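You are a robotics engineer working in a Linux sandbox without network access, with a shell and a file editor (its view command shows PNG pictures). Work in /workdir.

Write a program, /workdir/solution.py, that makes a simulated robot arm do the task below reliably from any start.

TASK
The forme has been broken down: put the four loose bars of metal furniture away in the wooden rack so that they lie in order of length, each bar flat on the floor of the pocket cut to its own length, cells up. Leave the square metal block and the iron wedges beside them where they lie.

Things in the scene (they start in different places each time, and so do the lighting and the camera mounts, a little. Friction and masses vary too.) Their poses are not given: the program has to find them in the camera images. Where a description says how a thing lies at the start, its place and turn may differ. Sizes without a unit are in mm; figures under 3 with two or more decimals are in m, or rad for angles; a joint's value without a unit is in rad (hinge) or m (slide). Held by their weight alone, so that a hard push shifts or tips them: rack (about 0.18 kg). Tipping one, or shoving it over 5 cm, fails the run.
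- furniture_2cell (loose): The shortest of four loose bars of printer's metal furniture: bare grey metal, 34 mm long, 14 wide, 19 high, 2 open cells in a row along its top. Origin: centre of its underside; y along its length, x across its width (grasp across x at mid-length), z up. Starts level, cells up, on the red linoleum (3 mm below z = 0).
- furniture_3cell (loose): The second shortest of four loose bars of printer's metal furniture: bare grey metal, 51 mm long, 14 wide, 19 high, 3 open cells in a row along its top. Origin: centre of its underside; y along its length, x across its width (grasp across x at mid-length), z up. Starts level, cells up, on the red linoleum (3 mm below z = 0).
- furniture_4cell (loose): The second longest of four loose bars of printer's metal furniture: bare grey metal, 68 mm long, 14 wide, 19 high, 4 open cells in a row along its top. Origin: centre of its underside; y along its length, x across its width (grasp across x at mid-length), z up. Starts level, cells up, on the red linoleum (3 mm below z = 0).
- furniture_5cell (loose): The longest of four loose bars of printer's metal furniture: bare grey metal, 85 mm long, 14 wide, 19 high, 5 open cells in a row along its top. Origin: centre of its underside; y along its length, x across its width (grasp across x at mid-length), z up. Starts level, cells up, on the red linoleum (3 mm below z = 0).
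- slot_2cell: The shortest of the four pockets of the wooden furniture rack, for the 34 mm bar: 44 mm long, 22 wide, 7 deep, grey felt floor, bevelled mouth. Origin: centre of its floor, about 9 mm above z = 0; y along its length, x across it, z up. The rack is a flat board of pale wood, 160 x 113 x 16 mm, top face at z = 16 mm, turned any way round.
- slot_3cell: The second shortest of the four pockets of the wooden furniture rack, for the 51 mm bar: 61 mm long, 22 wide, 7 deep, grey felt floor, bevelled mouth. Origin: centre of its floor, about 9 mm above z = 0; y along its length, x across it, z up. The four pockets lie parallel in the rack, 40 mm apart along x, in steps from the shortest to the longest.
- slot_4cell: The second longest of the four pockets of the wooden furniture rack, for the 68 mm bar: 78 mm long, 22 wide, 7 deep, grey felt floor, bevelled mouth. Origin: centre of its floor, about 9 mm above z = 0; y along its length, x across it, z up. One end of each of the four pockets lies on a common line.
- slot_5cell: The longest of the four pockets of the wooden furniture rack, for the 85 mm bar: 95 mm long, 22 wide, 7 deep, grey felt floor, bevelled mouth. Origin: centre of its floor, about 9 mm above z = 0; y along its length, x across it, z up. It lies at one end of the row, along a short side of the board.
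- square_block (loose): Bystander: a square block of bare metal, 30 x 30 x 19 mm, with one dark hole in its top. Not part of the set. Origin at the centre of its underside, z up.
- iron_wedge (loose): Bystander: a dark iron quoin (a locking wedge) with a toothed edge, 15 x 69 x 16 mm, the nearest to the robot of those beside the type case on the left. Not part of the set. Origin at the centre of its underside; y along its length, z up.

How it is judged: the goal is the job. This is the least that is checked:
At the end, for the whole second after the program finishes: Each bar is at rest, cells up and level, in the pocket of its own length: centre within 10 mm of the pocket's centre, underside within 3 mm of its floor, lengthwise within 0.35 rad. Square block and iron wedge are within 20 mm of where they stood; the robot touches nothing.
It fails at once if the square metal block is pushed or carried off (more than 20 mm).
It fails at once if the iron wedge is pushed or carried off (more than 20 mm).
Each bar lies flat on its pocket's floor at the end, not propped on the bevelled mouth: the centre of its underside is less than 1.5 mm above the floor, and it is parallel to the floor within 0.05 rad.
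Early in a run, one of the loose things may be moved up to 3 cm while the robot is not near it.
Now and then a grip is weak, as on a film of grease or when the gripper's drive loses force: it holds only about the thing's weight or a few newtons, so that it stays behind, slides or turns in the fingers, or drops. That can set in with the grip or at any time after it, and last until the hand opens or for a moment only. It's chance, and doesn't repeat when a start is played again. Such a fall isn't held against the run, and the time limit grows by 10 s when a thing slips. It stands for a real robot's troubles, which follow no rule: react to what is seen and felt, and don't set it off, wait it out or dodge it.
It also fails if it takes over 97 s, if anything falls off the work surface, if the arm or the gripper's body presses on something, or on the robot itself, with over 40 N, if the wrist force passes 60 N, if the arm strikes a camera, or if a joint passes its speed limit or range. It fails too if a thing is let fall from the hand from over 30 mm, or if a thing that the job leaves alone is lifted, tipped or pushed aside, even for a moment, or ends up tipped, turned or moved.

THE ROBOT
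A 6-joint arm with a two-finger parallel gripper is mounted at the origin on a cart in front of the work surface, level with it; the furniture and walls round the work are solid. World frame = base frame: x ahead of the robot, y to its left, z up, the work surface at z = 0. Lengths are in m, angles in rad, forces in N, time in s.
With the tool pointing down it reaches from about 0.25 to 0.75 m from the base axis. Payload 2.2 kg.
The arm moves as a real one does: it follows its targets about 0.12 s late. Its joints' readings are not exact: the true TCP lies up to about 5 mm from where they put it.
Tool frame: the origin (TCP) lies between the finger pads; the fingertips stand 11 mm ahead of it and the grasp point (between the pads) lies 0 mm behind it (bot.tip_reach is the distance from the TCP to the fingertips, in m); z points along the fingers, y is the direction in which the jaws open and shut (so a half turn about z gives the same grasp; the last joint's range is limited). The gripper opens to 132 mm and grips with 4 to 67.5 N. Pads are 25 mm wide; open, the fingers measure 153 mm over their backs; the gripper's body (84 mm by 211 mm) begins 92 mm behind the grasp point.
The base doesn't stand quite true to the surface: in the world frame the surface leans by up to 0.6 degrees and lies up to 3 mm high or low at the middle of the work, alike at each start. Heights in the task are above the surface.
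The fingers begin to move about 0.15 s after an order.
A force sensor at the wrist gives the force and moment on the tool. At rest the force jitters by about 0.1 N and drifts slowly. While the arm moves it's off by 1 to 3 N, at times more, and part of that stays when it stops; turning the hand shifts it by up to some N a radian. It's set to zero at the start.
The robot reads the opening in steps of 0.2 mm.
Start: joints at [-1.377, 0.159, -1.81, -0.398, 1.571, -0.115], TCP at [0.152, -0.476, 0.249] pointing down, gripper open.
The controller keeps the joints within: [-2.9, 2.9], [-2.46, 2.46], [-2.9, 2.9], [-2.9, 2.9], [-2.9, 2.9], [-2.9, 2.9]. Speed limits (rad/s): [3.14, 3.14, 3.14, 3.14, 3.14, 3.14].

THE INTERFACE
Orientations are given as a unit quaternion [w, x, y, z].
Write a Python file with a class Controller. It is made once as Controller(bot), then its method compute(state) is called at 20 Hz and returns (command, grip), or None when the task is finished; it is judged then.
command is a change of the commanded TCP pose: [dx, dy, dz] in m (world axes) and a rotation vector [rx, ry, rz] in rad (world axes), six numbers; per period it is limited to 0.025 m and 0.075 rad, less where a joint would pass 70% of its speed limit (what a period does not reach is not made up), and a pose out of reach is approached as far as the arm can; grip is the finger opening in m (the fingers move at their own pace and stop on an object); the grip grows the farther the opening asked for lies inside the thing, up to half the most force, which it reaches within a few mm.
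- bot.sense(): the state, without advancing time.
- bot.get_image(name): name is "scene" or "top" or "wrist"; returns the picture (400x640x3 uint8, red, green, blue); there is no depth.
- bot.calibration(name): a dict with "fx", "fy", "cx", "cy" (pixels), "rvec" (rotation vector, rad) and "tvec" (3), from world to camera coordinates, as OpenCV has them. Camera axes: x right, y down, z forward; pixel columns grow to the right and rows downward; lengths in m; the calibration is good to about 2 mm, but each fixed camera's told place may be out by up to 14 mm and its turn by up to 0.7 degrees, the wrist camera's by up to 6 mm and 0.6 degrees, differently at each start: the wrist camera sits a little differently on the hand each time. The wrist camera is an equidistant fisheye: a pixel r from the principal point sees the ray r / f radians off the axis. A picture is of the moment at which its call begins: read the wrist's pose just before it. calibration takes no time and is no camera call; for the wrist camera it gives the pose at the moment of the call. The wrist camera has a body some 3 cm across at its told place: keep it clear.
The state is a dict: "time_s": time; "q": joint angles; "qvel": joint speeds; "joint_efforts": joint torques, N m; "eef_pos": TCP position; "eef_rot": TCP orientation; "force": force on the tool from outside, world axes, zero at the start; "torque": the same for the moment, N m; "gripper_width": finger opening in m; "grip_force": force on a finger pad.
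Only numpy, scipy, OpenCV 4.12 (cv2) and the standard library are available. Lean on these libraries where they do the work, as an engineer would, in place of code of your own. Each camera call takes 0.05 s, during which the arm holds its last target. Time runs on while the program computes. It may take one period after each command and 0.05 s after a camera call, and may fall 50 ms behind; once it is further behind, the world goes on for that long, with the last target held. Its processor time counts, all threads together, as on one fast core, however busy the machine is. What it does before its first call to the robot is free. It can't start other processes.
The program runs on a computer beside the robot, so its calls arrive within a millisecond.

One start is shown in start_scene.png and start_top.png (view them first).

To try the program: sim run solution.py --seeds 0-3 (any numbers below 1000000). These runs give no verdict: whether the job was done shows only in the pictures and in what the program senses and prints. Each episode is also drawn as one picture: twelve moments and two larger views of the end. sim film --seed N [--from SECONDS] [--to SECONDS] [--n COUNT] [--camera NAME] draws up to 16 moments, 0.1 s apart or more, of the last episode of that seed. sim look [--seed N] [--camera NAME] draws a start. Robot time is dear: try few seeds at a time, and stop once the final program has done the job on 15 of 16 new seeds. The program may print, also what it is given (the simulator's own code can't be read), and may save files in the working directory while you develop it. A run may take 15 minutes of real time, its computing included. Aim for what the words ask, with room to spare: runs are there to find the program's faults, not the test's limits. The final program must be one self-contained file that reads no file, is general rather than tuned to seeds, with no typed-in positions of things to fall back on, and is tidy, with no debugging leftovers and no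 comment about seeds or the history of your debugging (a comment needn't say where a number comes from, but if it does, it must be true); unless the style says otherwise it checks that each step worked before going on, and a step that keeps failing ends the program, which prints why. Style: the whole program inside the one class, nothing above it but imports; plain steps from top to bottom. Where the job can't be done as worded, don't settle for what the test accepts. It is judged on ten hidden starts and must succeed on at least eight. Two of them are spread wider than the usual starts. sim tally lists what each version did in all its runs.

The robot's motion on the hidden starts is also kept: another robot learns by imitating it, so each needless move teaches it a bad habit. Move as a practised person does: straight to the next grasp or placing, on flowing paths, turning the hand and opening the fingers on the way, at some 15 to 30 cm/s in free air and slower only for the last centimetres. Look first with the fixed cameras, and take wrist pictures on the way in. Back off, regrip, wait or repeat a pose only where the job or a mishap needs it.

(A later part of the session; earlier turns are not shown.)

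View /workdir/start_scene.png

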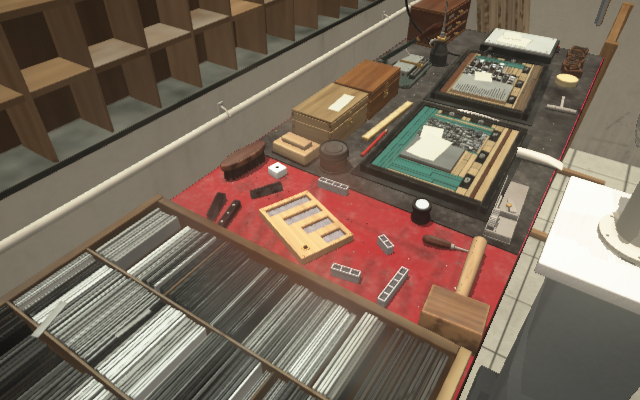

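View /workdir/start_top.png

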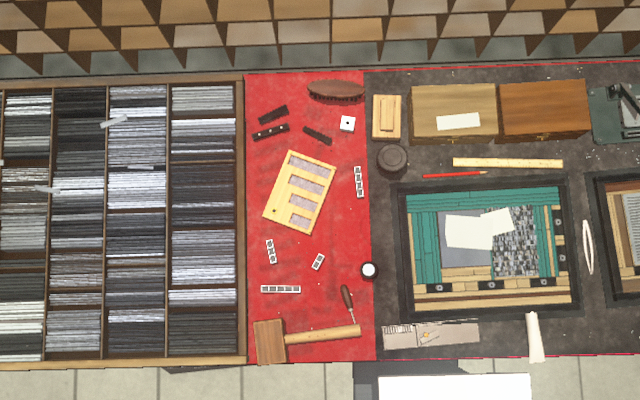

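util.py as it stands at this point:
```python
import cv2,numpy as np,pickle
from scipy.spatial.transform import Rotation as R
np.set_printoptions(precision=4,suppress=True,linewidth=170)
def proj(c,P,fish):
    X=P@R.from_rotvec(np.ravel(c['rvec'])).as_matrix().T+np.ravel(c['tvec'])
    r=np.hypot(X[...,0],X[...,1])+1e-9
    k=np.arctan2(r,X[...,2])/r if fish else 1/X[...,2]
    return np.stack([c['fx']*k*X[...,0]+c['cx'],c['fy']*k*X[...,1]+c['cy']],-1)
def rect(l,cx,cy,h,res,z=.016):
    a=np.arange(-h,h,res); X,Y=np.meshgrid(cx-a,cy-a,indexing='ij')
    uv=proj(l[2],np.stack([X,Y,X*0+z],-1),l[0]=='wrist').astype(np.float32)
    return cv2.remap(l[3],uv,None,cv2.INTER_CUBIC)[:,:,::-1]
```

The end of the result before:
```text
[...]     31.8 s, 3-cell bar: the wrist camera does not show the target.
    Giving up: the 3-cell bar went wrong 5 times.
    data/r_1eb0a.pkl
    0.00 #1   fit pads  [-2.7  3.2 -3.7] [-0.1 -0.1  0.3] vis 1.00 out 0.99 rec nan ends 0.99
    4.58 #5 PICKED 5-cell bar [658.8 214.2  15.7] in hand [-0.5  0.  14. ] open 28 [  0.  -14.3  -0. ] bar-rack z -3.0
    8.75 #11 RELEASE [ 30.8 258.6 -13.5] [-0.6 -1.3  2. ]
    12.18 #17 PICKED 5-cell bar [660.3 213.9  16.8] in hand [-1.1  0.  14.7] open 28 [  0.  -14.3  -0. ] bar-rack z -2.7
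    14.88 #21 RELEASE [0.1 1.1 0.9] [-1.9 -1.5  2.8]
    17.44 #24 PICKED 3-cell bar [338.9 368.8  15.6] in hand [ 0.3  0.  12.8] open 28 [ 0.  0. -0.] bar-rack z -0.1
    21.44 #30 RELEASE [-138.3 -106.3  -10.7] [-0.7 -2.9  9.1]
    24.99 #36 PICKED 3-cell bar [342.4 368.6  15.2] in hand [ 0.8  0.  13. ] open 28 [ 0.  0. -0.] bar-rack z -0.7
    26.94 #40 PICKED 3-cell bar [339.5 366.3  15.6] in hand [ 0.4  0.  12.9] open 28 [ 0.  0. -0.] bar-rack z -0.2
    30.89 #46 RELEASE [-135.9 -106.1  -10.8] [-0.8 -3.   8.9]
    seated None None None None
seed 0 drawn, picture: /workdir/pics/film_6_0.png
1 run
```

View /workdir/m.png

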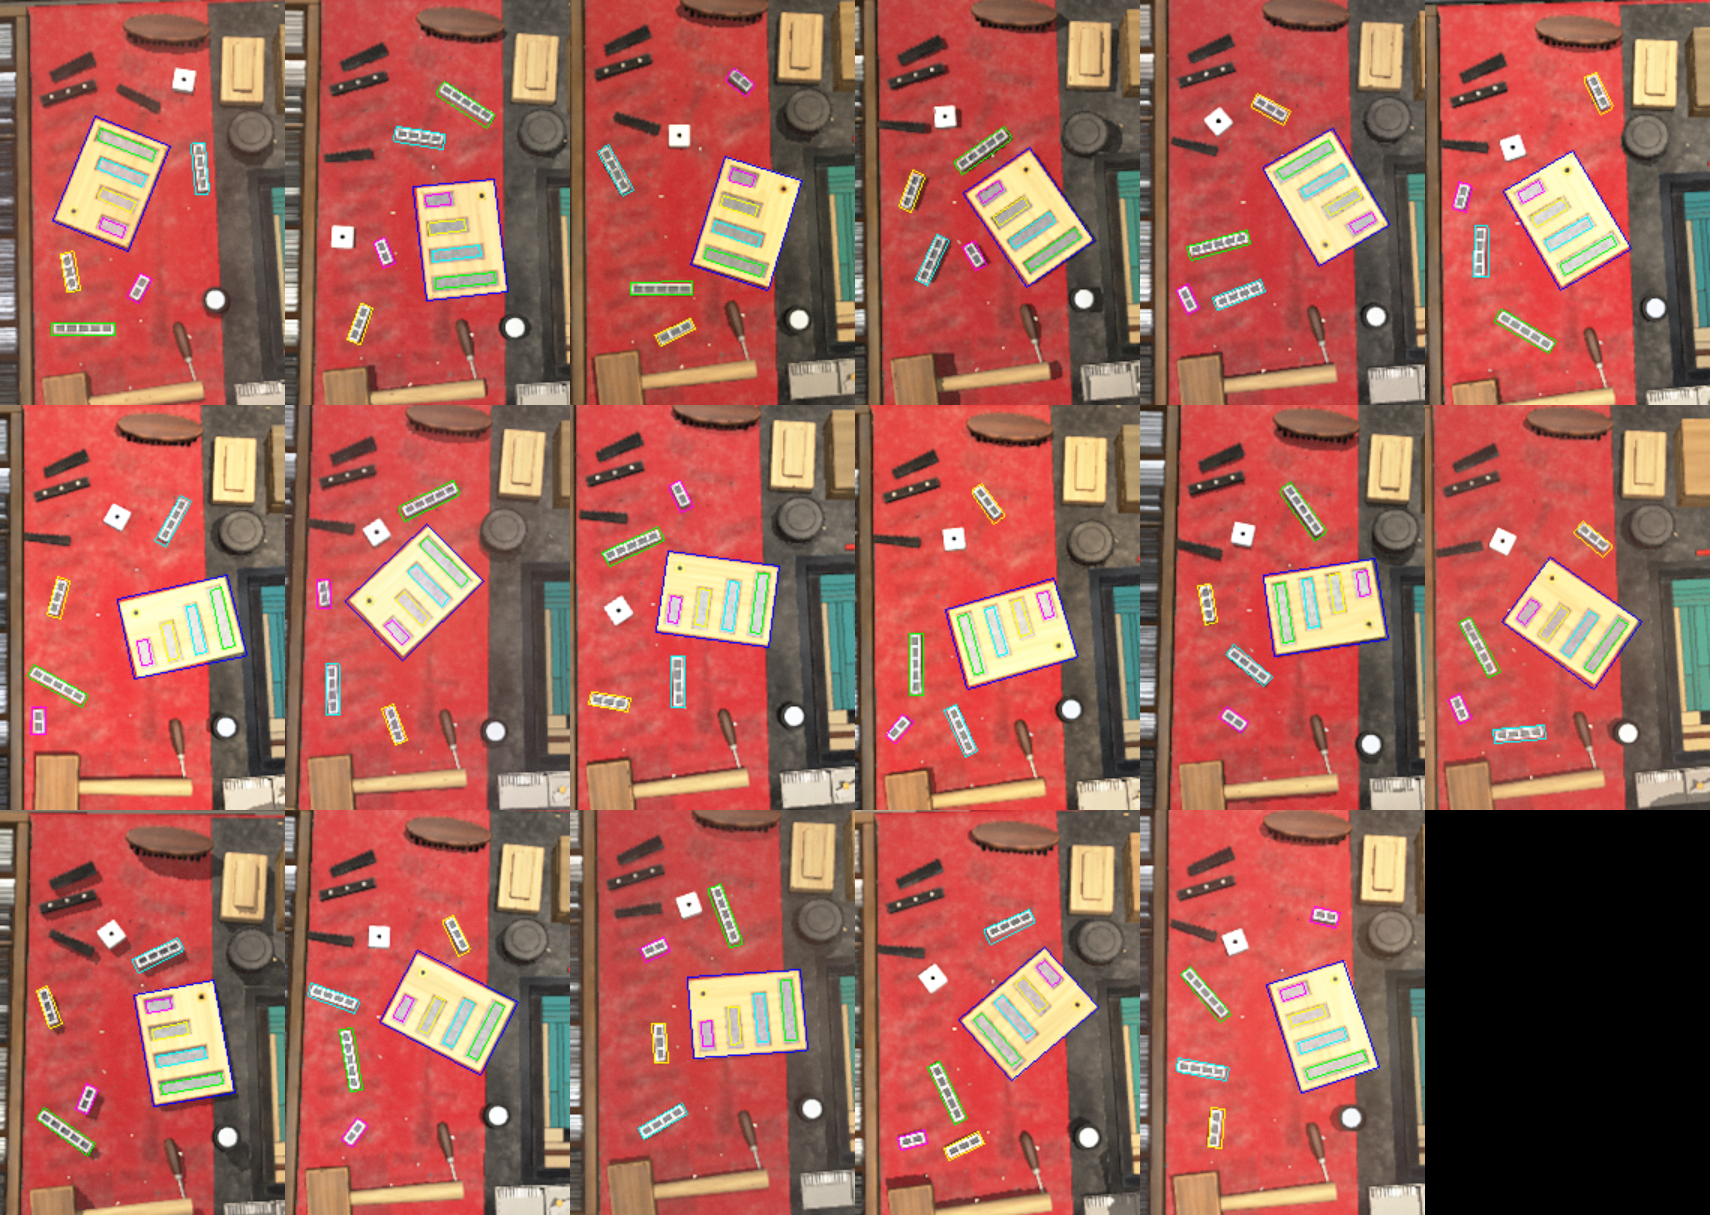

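```bash
cd /workdir; cat > show.py <<'E'
from util import *
import sys
L,tr,ev=pickle.load(open(f'data/r_{sys.argv[1]}.pkl','rb'))
a,b=int(sys.argv[2]),int(sys.argv[3])
for e in ev:
    if a<=int(e.split()[1][1:])<=b: print(e)
idx=[int(x) for x in sys.argv[4:]] or list(range(a,min(b+1,len(L))))[:12]
I=[cv2.putText(L[i][3][:330,50:590,::-1].copy(),str(i),(5,25),0,.8,(0,255,0),2) for i in idx]
I+=[I[0]*0]*(-len(I)%3)
cv2.imwrite('m.png',np.vstack([np.hstack(I[i:i+3]) for i in range(0,len(I),3)]))
E
python3 show.py 1eb0a 2 36 3 4 6 7 9 13 20 26 29
```

View /workdir/m.png

```text
3.08 #2   fit rack  [459.2 224.3   5.3] [-84.1   0.    0. ] vis 0.33 out 1.00 rec 0.76 ends 0.76
3.08 #2   fit 5-cell bar  [659.7 216.9   3.5] [57.3  0.   0. ] vis 1.00 out 1.00 rec 1.00 ends 1.00
3.42 #3   fit rack  [459.9 224.3   4.7] [-84.8   0.    0. ] vis 0.07 out 0.14 rec 0.00 ends 0.00
3.42 #3   fit 5-cell bar  [660.1 216.9   2. ] [57.3  0.   0. ] vis 1.00 out 1.00 rec 1.00 ends 1.00
3.73 #4   fit rack  [459.7 226.9   5. ] [-84.   0.   0.] vis 0.00 out 0.00 rec 0.00 ends 0.00
3.73 #4   fit 5-cell bar  [660.2 216.5   1.8] [57.3  0.   0. ] vis 0.52 out 1.00 rec 1.00 ends 0.00
3.73 #4   search 5-cell bar 4
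3.73 #4   fit 5-cell bar  [660.2 216.5   1.7] [57.3  0.   0. ] vis 0.52 out 1.00 rec 1.00 ends 0.00
3.73 #4   fit 5-cell bar  [607.9 277.2   1.5] [82.3  0.   0. ] vis 0.76 out 0.98 rec 0.96 ends 0.00
3.73 #4   fit 5-cell bar  [636.8 245.1   2.6] [152.2   0.    0. ] vis 1.00 out 0.22 rec 0.22 ends 0.27
3.73 #4   fit 5-cell bar  [716.3 173.4   2.1] [169.9   0.    0. ] vis 0.48 out 0.07 rec 0.08 ends 0.00
3.98 #5   fit rack  [459.7 226.9   5. ] [-84.   0.   0.] vis 0.00 out 0.00 rec 0.00 ends 0.00
3.98 #5   fit 5-cell bar  [660.2 216.5   3.2] [57.4  0.   0. ] vis 0.43 out 0.98 rec 1.00 ends 0.00
4.58 #5 PICKED 5-cell bar [658.8 214.2  15.7] in hand [-0.5  0.  14. ] open 28 [  0.  -14.3  -0. ] bar-rack z -3.0
5.42 #6   fit 5-cell bar hand [-0.9 -0.2 14.1] [  0.  -14.5 180. ] vis 0.36 out 0.97 rec 1.00 ends 0.00
5.42 #6   fit rack  [460.  224.1   5.1] [-84.3   0.    0. ] vis 0.22 out 0.52 rec 0.05 ends 0.00
5.78 #7   fit 5-cell bar hand [-1.1 -0.2 14.5] [  0.  -14.6 180. ] vis 0.36 out 0.89 rec 1.00 ends 0.00
5.78 #7   fit rack  [460.  224.    5.5] [-84.2   0.    0. ] vis 0.50 out 0.55 rec 0.06 ends 0.00
5.78 #7   search rack 4
5.78 #7   fit rack  [441.1 238.3   4. ] [95.9  0.   0. ] vis 0.43 out 0.31 rec 0.69 ends 0.00
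5.78 #7   fit rack  [465.2 240.2   4.4] [174.7   0.    0. ] vis 0.56 out 0.04 rec 0.10 ends 0.00
5.78 #7   fit rack  [402.6 247.9   4.6] [-111.3    0.     0. ] vis 0.66 out 0.04 rec 0.10 ends 0.00
5.78 #7   fit rack  [439.4 255.1   3.8] [95.9  0.   0. ] vis 0.56 out 0.29 rec 0.57 ends 0.00
6.08 #8   fit 5-cell bar hand [-1.  -0.1 14.5] [  0.  -14.6 180. ] vis 0.36 out 1.00 rec 1.00 ends 0.00
6.08 #8   fit rack  [460.  224.1   4.8] [-84.3   0.    0. ] vis 0.54 out 0.53 rec 0.04 ends 0.00
6.08 #8   search rack 4
6.08 #8   fit rack  [482.1 226.6   2.2] [-84.3   0.    0. ] vis 0.56 out 0.45 rec 0.62 ends 0.00
6.08 #8   fit rack  [529.6 239.3   4.9] [-173.7    0.     0. ] vis 0.64 out 0.15 rec 0.09 ends 0.00
6.08 #8   fit rack  [419.3 227.6   7.1] [-174.3    0.     0. ] vis 0.53 out 0.16 rec 0.24 ends 0.03
6.08 #8   fit rack  [487.3 263.2   4.6] [-139.4    0.     0. ] vis 0.81 out 0.03 rec 0.07 ends 0.02
6.40 #9   fit 5-cell bar hand [-1.1 -0.1 14.7] [  -0.   -14.6 -180. ] vis 0.36 out 1.00 rec 1.00 ends 0.00
6.40 #9   fit rack  [460.4 224.1   5.6] [-84.3   0.    0. ] vis 0.48 out 0.55 rec 0.05 ends 0.00
6.65 #10   fit 5-cell bar hand [-1.1 -0.1 14.6] [  -0.   -14.6 -180. ] vis 0.36 out 0.97 rec 1.00 ends 0.00
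6.65 #10   fit rack  [460.  224.1   5.3] [-84.3   0.    0. ] vis 0.46 out 0.55 rec 0.05 ends 0.00
6.90 #11   fit 5-cell bar hand [-1.1 -0.1 14.6] [  -0.   -14.6 -180. ] vis 0.36 out 0.97 rec 1.00 ends 0.00
6.90 #11   fit rack  [454.  223.4   5.1] [-84.3   0.    0. ] vis 0.47 out 0.60 rec 0.11 ends 0.00
8.75 #11 RELEASE [ 30.8 258.6 -13.5] [-0.6 -1.3  2. ]
9.20 #12   fit rack  [459.7 226.9   5. ] [-84.   0.   0.] vis 0.00 out 0.00 rec 0.00 ends 0.00
9.20 #12   fit 5-cell bar  [661.1 216.4   3.5] [57.4  0.   0. ] vis 0.38 out 1.00 rec 1.00 ends 0.00
9.45 #13   fit rack  [459.7 226.9   5. ] [-84.   0.   0.] vis 0.00 out 0.00 rec 0.00 ends 0.00
9.45 #13   fit 5-cell bar  [661.  216.4   4.7] [57.2  0.   0. ] vis 0.41 out 1.00 rec 1.00 ends 0.00
9.70 #14   fit rack  [459.7 226.9   5. ] [-84.   0.   0.] vis 0.00 out 0.00 rec 0.00 ends 0.00
9.70 #14   fit 5-cell bar  [661.4 216.4   2.9] [57.7  0.   0. ] vis 0.44 out 1.00 rec 1.00 ends 0.00
10.45 #15   fit rack  [460.  223.7   4.9] [-84.2   0.    0. ] vis 0.25 out 0.41 rec 0.07 ends 0.00
10.45 #15   search 5-cell bar 6
10.45 #15   search 5-cell bar 6
10.45 #15   fit 5-cell bar tumbled [660.9 216.5   1.8] [57.4  1.   0.7] vis 1.00 out 1.00 rec 1.00 ends 1.00
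10.45 #15   fit 5-cell bar tumbled [661.3 216.1   1.3] [57.4  1.6 -3. ] vis 1.00 out 1.00 rec 1.00 ends 1.00
10.45 #15   fit 5-cell bar tumbled [660.9 216.4   1.5] [57.4  1.4  1.1] vis 1.00 out 1.00 rec 1.00 ends 1.00
10.45 #15   fit 5-cell bar tumbled [657.6 218.5   2.5] [ 57.3   2.  -42.5] vis 1.00 out 0.52 rec 0.31 ends 0.43
10.45 #15   fit 5-cell bar tumbled [659.  217.6   3.3] [57.4  1.8 89.4] vis 1.00 out 0.56 rec nan ends 0.62
10.45 #15   fit 5-cell bar tumbled [661.1 216.4   2.2] [ 57.4  -0.7 179.6] vis 1.00 out 1.00 rec nan ends 1.00
10.45 #15   fit 5-cell bar tumbled [638.2 246.1   4.1] [154.8   3.  -16. ] vis 1.00 out 0.34 rec 0.14 ends 0.45
10.45 #15   fit 5-cell bar tumbled [638.  246.    1.7] [154.6   4.  -24.3] vis 1.00 out 0.32 rec 0.16 ends 0.48
10.45 #15   fit 5-cell bar tumbled [637.7 245.9   1.5] [155.1  -3.5  27.1] vis 1.00 out 0.30 rec 0.14 ends 0.40
10.45 #15   fit 5-cell bar tumbled [637.8 245.9   2.1] [155.8   3.6 -91. ] vis 1.00 out 0.34 rec nan ends 0.68
10.45 #15   fit 5-cell bar tumbled [637.8 245.9   2.1] [155.8   3.6  89. ] vis 1.00 out 0.34 rec nan ends 0.68
10.45 #15   fit 5-cell bar tumbled [638.1 246.5   3.2] [154.8   5.9 164.1] vis 1.00 out 0.35 rec nan ends 0.54
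10.45 #15   fit 5-cell bar tumbled [669.3 229.3   2.7] [57.1 13.3 -0.4] vis 1.00 out 0.79 rec 0.83 ends 0.00
10.45 #15   fit 5-cell bar tumbled [669.8 229.4   1.5] [57.2  9.4 -2.8] vis 1.00 out 0.73 rec 0.81 ends 0.02
10.45 #15   fit 5-cell bar tumbled [669.4 229.8   1.6] [57.3  8.5  0.9] vis 1.00 out 0.73 rec 0.81 ends 0.02
10.45 #15   fit 5-cell bar tumbled [662.8 225.3 -20.3] [ 57.5  -7.8 -49.1] vis 1.00 out 0.38 rec 0.35 ends 0.21
10.45 #15   fit 5-cell bar tumbled [667.3 230.5   1.1] [57.5  0.2 90. ] vis 1.00 out 0.40 rec nan ends 0.00
10.45 #15   fit 5-cell bar tumbled [669.6 229.9   2.8] [  57.3    2.9 -179.7] vis 1.00 out 0.74 rec nan ends 0.00
10.45 #15   fit 5-cell bar tumbled [685.5 131.3  13.6] [174.6  -1.9 -26. ] vis 0.43 out 0.52 rec 0.37 ends 0.00
10.45 #15   fit 5-cell bar tumbled [686.1 127.8   4.8] [173.9  -4.3 -30.5] vis 0.45 out 0.48 rec 0.36 ends 0.00
10.45 #15   fit 5-cell bar tumbled [692.4 131.9   7.4] [174.   -3.5  31.4] vis 0.61 out 0.85 rec 0.01 ends 0.00
10.45 #15   fit 5-cell bar tumbled [687.9 127.9   4.4] [173.9  -4.5 -91.4] vis 0.53 out 0.51 rec nan ends 0.00
10.45 #15   fit 5-cell bar tumbled [688.1 127.7   3.7] [173.8  -4.6  89.5] vis 0.53 out 0.51 rec nan ends 0.00
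10.45 #15   fit 5-cell bar tumbled [685.9 129.    2.7] [173.6  -5.4 179.7] vis 0.54 out 0.46 rec nan ends 0.00
10.45 #16   fit rack  [460.  223.8   5.1] [-84.3   0.    0. ] vis 0.23 out 0.43 rec 0.08 ends 0.00
10.45 #16   fit 5-cell bar  [661.2 216.4   2.3] [57.2  0.   0. ] vis 1.00 out 1.00 rec 1.00 ends 1.00
11.53 #17   fit rack  [459.7 226.9   5. ] [-84.   0.   0.] vis 0.00 out 0.00 rec 0.00 ends 0.00
11.53 #17   fit 5-cell bar  [661.3 216.3   2.5] [57.4  0.   0. ] vis 0.39 out 1.00 rec 1.00 ends 0.00
12.18 #17 PICKED 5-cell bar [660.3 213.9  16.8] in hand [-1.1  0.  14.7] open 28 [  0.  -14.3  -0. ] bar-rack z -2.7
13.03 #18   fit 5-cell bar hand [-1.1 -0.2 14.7] [ -0.  -14.6 180. ] vis 0.36 out 0.89 rec 1.00 ends 0.00
13.03 #18   fit rack  [460.  224.    4.8] [-84.3   0.    0. ] vis 0.25 out 0.52 rec 0.04 ends 0.00
13.38 #19   fit 5-cell bar hand [-1.2 -0.2 15.1] [ -0.  -14.6 180. ] vis 0.36 out 0.80 rec 1.00 ends 0.00
13.38 #19   fit rack  [462.1 224.3   4.5] [-84.2   0.    0. ] vis 0.53 out 0.51 rec 0.06 ends 0.00
13.38 #19   search rack 4
13.38 #19   fit rack  [442.  230.3   3.8] [-84.1   0.    0. ] vis 0.55 out 0.42 rec 0.58 ends 0.00
13.38 #19   fit rack  [474.  225.9   2.6] [95.8  0.   0. ] vis 0.41 out 0.56 rec 0.25 ends 0.00
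13.38 #19   fit rack  [439.4 255.3   3.9] [95.8  0.   0. ] vis 0.60 out 0.33 rec 0.60 ends 0.00
13.38 #19   fit rack  [402.2 243.2   3.3] [-108.9    0.     0. ] vis 0.65 out 0.04 rec 0.09 ends 0.00
13.68 #20   fit 5-cell bar hand [-1.3 -0.2 15.3] [ -0.  -14.7 180. ] vis 0.36 out 1.00 rec 1.00 ends 0.00
13.68 #20   fit rack  [460.  224.1   4.6] [-84.2   0.    0. ] vis 0.56 out 0.50 rec 0.05 ends 0.00
13.68 #20   search rack 4
13.68 #20   fit rack  [477.3 223.8  19.2] [-84.2   0.    0. ] vis 0.55 out 0.56 rec 0.19 ends 0.00
13.68 #20   fit rack  [529.7 239.5   5.2] [-173.1    0.     0. ] vis 0.65 out 0.16 rec 0.09 ends 0.00
13.68 #20   fit rack  [410.5 219.    6.1] [95.7  0.   0. ] vis 0.35 out 0.61 rec 0.03 ends 0.00
13.68 #20   fit rack  [487.6 263.    3.7] [-140.8    0.     0. ] vis 0.83 out 0.03 rec 0.06 ends 0.02
13.98 #21   fit 5-cell bar hand [-1.2 -0.1 15.3] [ -0.  -14.6 180. ] vis 0.36 out 1.00 rec 1.00 ends 0.00
13.98 #21   fit rack  [460.  224.2   4.5] [-84.2   0.    0. ] vis 0.52 out 0.53 rec 0.04 ends 0.00
13.98 #21   search rack 4
13.98 #21   fit rack  [442.2 222.5   2.9] [-84.2   0.    0. ] vis 0.52 out 1.00 rec 0.89 ends 0.00
14.88 #21 RELEASE [0.1 1.1 0.9] [-1.9 -1.5  2.8]
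15.13 #22   fit rack  [442.  222.4   3.1] [-84.2   0.    0. ] vis 0.50 out 1.00 rec 0.90 ends 0.00
15.13 #22   search rack 4
15.13 #22   fit rack  [441.  234.4   2.8] [-83.8   0.    0. ] vis 0.60 out 0.35 rec 0.53 ends 0.00
15.13 #22   fit rack  [438.3 258.6   3.1] [-84.   0.   0.] vis 0.74 out 0.33 rec 0.27 ends 0.00
15.13 #22   fit rack  [482.1 226.6   2.1] [-84.4   0.    0. ] vis 0.51 out 0.45 rec 0.66 ends 0.00
15.13 #22   fit rack  [417.9 227.7   4.9] [-174.3    0.     0. ] vis 0.54 out 0.15 rec 0.22 ends 0.03
15.13 #22   fit 5-cell bar seated [-0.3  1.8  0. ] [0.1 0.  0. ] vis 0.38 out 0.95 rec 1.00 ends 0.00
15.13 #22   fit 3-cell bar  [338.1 370.8   2.3] [159.3   0.    0. ] vis 1.00 out 0.99 rec 0.65 ends 0.83
16.24 #23   fit rack  [442.2 222.5   2.9] [-84.2   0.    0. ] vis 0.00 out 0.00 rec 0.00 ends 0.00
16.24 #23   fit 3-cell bar  [338.7 369.2   2.8] [159.5   0.    0. ] vis 1.00 out 1.00 rec 1.00 ends 1.00
16.64 #24   fit rack  [442.2 222.5   2.9] [-84.2   0.    0. ] vis 0.00 out 0.00 rec 0.00 ends 0.00
16.64 #24   fit 3-cell bar  [339.3 368.6   1.3] [159.5   0.    0. ] vis 0.69 out 1.00 rec 0.96 ends 1.00
16.64 #24   search 3-cell bar 4
16.64 #24   fit 3-cell bar  [339.3 368.6   1.4] [159.5   0.    0. ] vis 0.69 out 1.00 rec 0.96 ends 1.00
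16.64 #24   fit 3-cell bar  [323.  374.6   4.7] [159.3   0.    0. ] vis 0.99 out 0.59 rec 0.60 ends 0.00
16.64 #24   fit 3-cell bar  [336.9 350.8   3. ] [78.1  0.   0. ] vis 0.81 out 0.25 rec 0.13 ends 0.00
16.64 #24   fit 3-cell bar  [360.5 403.4   3.2] [87.1  0.   0. ] vis 0.74 out 0.20 rec 0.04 ends 0.00
17.44 #24 PICKED 3-cell bar [338.9 368.8  15.6] in hand [ 0.3  0.  12.8] open 28 [ 0.  0. -0.] bar-rack z -0.1
17.44 #25   fit 3-cell bar hand [-0.4 -0.2 12.5] [  -0.    -0.4 -179.9] vis 0.33 out 1.00 rec 1.00 ends 0.00
17.44 #25   fit rack  [442.2 222.5   2.9] [-84.2   0.    0. ] vis 0.00 out 0.00 rec 0.00 ends 0.00
18.54 #26   fit 3-cell bar hand [-0.3 -0.1 12.6] [  0.   -0.4 180. ] vis 0.33 out 1.00 rec 1.00 ends 0.00
18.54 #26   fit rack  [442.5 222.2   2.9] [-83.9   0.    0. ] vis 0.02 out 1.00 rec 0.00 ends 0.00
18.89 #27   fit 3-cell bar hand [-0.3 -0.1 12.8] [   0.    -0.3 -180. ] vis 0.33 out 1.00 rec 1.00 ends 0.00
18.89 #27   fit rack  [442.6 222.    2.8] [-84.2   0.    0. ] vis 0.25 out 1.00 rec 0.81 ends 0.00
19.14 #28   fit 3-cell bar hand [-0.2 -0.  12.8] [   0.    -0.2 -180. ] vis 0.33 out 0.52 rec 1.00 ends 0.00
19.14 #28   fit rack  [442.5 222.    2.9] [-84.2   0.    0. ] vis 0.44 out 1.00 rec 0.93 ends 0.00
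19.39 #29   fit 3-cell bar hand [ 0.1 -0.1 12.3] [   0.    0. -180.] vis 0.33 out 0.21 rec 1.00 ends 0.00
19.39 #29   fit rack  [442.5 222.    2.9] [-84.2   0.    0. ] vis 0.47 out 1.00 rec 0.95 ends 0.00
19.64 #30   fit 3-cell bar hand [-0.  -0.1 12.4] [  0.   -0.1 180. ] vis 0.33 out 0.21 rec 1.00 ends 0.00
19.64 #30   fit rack  [442.5 222.    2.9] [-84.2   0.    0. ] vis 0.48 out 1.00 rec 0.94 ends 0.00
21.44 #30 RELEASE [-138.3 -106.3  -10.7] [-0.7 -2.9  9.1]
21.89 #31   fit rack  [442.2 222.5   2.9] [-84.2   0.    0. ] vis 0.00 out 0.00 rec 0.00 ends 0.00
21.89 #31   fit 3-cell bar  [342.  369.    2.2] [159.9   0.    0. ] vis 0.33 out 1.00 rec 1.00 ends 0.00
22.14 #32   fit rack  [442.2 222.5   2.9] [-84.2   0.    0. ] vis 0.00 out 0.00 rec 0.00 ends 0.00
22.14 #32   fit 3-cell bar  [341.7 368.8   2.2] [159.7   0.    0. ] vis 0.41 out 1.00 rec 0.80 ends 0.00
22.39 #33   fit rack  [442.2 222.5   2.9] [-84.2   0.    0. ] vis 0.00 out 0.00 rec 0.00 ends 0.00
22.39 #33   fit 3-cell bar  [341.8 368.8   2. ] [159.5   0.    0. ] vis 0.52 out 1.00 rec 0.96 ends 0.00
22.39 #33   search 3-cell bar 4
22.39 #33   fit 3-cell bar  [341.8 368.8   2. ] [159.6   0.    0. ] vis 0.52 out 1.00 rec 0.96 ends 0.00
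22.39 #33   fit 3-cell bar  [324.6 375.2   4.9] [159.4   0.    0. ] vis 0.80 out 0.40 rec 0.48 ends 0.00
22.39 #33   fit 3-cell bar  [332.6 356.9   2.6] [115.4   0.    0. ] vis 0.51 out 0.36 rec 0.17 ends 0.00
22.39 #33   fit 3-cell bar  [314.2 325.8   2.6] [47.2  0.   0. ] vis 0.85 out 0.06 rec 0.02 ends 0.00
23.09 #34   fit rack  [442.5 222.3   2.9] [-83.8   0.    0. ] vis 0.03 out 1.00 rec 0.00 ends 0.00
23.09 #34   search 3-cell bar 6
23.09 #34   search 3-cell bar 6
23.09 #34   fit 3-cell bar tumbled [341.8 369.2   1.9] [159.4   0.1  -1.4] vis 1.00 out 1.00 rec 1.00 ends 1.00
23.09 #34   fit 3-cell bar tumbled [341.8 369.4   1.9] [159.4  -0.2  -3.8] vis 1.00 out 1.00 rec 1.00 ends 1.00
23.09 #34   fit 3-cell bar tumbled [341.6 368.9   1.6] [159.5  -0.4   1.6] vis 1.00 out 1.00 rec 1.00 ends 1.00
23.09 #34   fit 3-cell bar tumbled [342.8 371.5   3.4] [159.7  -3.8 -94.4] vis 1.00 out 0.56 rec nan ends 0.46
23.09 #34   fit 3-cell bar tumbled [343.  372.9   3.1] [159.5   3.1  42.2] vis 1.00 out 0.51 rec 0.31 ends 0.40
23.09 #34   fit 3-cell bar tumbled [341.8 369.1   1.3] [159.5  -1.6 179. ] vis 1.00 out 1.00 rec nan ends 1.00
23.09 #34   fit 3-cell bar tumbled [353.5 493.8  -7.7] [91.4 -9.3 -0.5] vis 1.00 out 0.35 rec 0.65 ends 0.36
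23.09 #34   fit 3-cell bar tumbled [354.5 482.8   9.6] [ 92.5 -14.8 -31.4] vis 1.00 out 0.16 rec 0.60 ends 0.31
23.09 #34   fit 3-cell bar tumbled [353.3 486.   -6.6] [ 91.5 -13.6  -0.3] vis 1.00 out 0.32 rec 0.69 ends 0.33
23.09 #34   fit 3-cell bar tumbled [353.3 489.1  10. ] [ 90.4  -3.  -91. ] vis 1.00 out 0.45 rec nan ends 0.32
23.09 #34   fit 3-cell bar tumbled [353.4 489.5   9.5] [90.4 -3.  89.3] vis 1.00 out 0.45 rec nan ends 0.32
23.09 #34   fit 3-cell bar tumbled [354.  487.6   6.5] [  90.5   -4.9 -161.7] vis 1.00 out 0.40 rec nan ends 0.21
23.09 #34   fit 3-cell bar tumbled [356.9 363.9   4.6] [159.5   3.9  -4.2] vis 1.00 out 0.66 rec 0.63 ends 0.03
23.09 #34   fit 3-cell bar tumbled [357.  363.7   3. ] [159.5   4.2  -3.5] vis 1.00 out 0.59 rec 0.61 ends 0.02
23.09 #34   fit 3-cell bar tumbled [357.  363.1   1.7] [159.5   3.8   1.6] vis 1.00 out 0.60 rec 0.61 ends 0.02
23.09 #34   fit 3-cell bar tumbled [356.2 364.6 -19. ] [160.1  21.7 -82.5] vis 1.00 out 0.71 rec nan ends 0.54
23.09 #34   fit 3-cell bar tumbled [356.2 364.6 -19. ] [160.1  21.7  97.5] vis 1.00 out 0.71 rec nan ends 0.54
23.09 #34   fit 3-cell bar tumbled [349.3 366.4   5.6] [159.6  -6.2 177.5] vis 1.00 out 0.71 rec nan ends 0.11
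23.09 #34   fit 3-cell bar tumbled [352.3 470.7  -2.3] [90.2 -0.7 -3.4] vis 1.00 out 0.30 rec 0.26 ends 0.19
23.09 #34   fit 3-cell bar tumbled [354.6 468.6   4.7] [ 87.9   9.  -27.5] vis 1.00 out 0.10 rec 0.56 ends 0.26
23.09 #34   fit 3-cell bar tumbled [353.  470.1  -6.3] [ 91.2 -15.1  -0.7] vis 1.00 out 0.37 rec 0.39 ends 0.33
23.09 #34   fit 3-cell bar tumbled [354.  467.8   5.6] [ 91.1  -2.  -91.5] vis 1.00 out 0.35 rec nan ends 0.32
23.09 #34   fit 3-cell bar tumbled [354.  467.8   5.6] [91.1 -2.  88.5] vis 1.00 out 0.35 rec nan ends 0.32
23.09 #34   fit 3-cell bar tumbled [353.6 468.2  -0.5] [  91.5  -14.5 -172.6] vis 1.00 out 0.37 rec nan ends 0.21
23.09 #34   fit 3-cell bar tumbled [262.3 489.9  13.6] [177.8  12.2  -4.8] vis 0.94 out 0.15 rec 0.06 ends 0.03
23.09 #34   fit 3-cell bar tumbled [260.  492.    7.2] [168.4   2.8 -29.4] vis 0.94 out 0.01 rec 0.13 ends 0.10
23.09 #34   fit 3-cell bar tumbled [264.5 471.1  23.6] [176.9  -0.7  32.6] vis 0.97 out 0.30 rec 0.05 ends 0.11
23.09 #34   fit 3-cell bar tumbled [263.4 478.3   2.6] [178.2  -4.7 -88.7] vis 0.96 out 0.25 rec nan ends 0.04
23.09 #34   fit 3-cell bar tumbled [262.7 479.8  -3.7] [179.3  -4.3  90.8] vis 1.00 out 0.24 rec nan ends 0.00
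23.09 #34   fit 3-cell bar tumbled [263.2 478.5   0.8] [ 179.3   -4.7 -176.8] vis 0.98 out 0.25 rec nan ends 0.00
23.09 #34   fit 3-cell bar tumbled [326.1 375.    5.6] [159.5  -2.1  -1.8] vis 1.00 out 0.64 rec 0.61 ends 0.00
23.09 #34   fit 3-cell bar tumbled [326.4 375.1   4.4] [159.5  -1.4  -3.7] vis 1.00 out 0.60 rec 0.61 ends 0.00
23.09 #34   fit 3-cell bar tumbled [326.7 374.4   2.7] [159.3   1.8   1.6] vis 1.00 out 0.61 rec 0.61 ends 0.00
23.09 #34   fit 3-cell bar tumbled [329.1 370.5 -16.3] [159.4   1.7 -50.4] vis 1.00 out 0.32 rec 0.34 ends 0.02
23.09 #34   fit 3-cell bar tumbled [326.8 372.3  -0. ] [159.2  -0.1  89.6] vis 1.00 out 0.35 rec nan ends 0.00
23.09 #34   fit 3-cell bar tumbled [326.1 374.7   6.7] [159.3   0.3 179.5] vis 1.00 out 0.62 rec nan ends 0.00
23.09 #35   fit rack  [442.3 222.1   3. ] [-83.9   0.    0. ] vis 0.03 out 1.00 rec 0.00 ends 0.00
23.09 #35   fit 3-cell bar  [341.7 369.1   2.2] [159.   0.   0.] vis 1.00 out 1.00 rec 1.00 ends 1.00
24.24 #36   fit rack  [442.2 222.5   2.9] [-84.2   0.    0. ] vis 0.00 out 0.00 rec 0.00 ends 0.00
24.24 #36   fit 3-cell bar  [341.9 368.8   1.6] [159.4   0.    0. ] vis 0.70 out 1.00 rec 1.00 ends 0.00
24.24 #36   search 3-cell bar 4
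24.24 #36   fit 3-cell bar  [341.8 368.8   1.7] [159.4   0.    0. ] vis 0.70 out 1.00 rec 1.00 ends 0.00
24.24 #36   fit 3-cell bar  [325.9 374.8   2.9] [159.3   0.    0. ] vis 0.95 out 0.49 rec 0.68 ends 0.00
24.24 #36   fit 3-cell bar  [311.3 380.4   2.1] [158.9   0.    0. ] vis 1.00 out 0.32 rec 0.39 ends 0.00
24.24 #36   fit 3-cell bar  [342.5 384.    1.8] [26.1  0.   0. ] vis 0.78 out 0.15 rec 0.17 ends 0.00
24.99 #36 PICKED 3-cell bar [342.4 368.6  15.2] in hand [ 0.8  0.  13. ] open 28 [ 0.  0. -0.] bar-rack z -0.7
```

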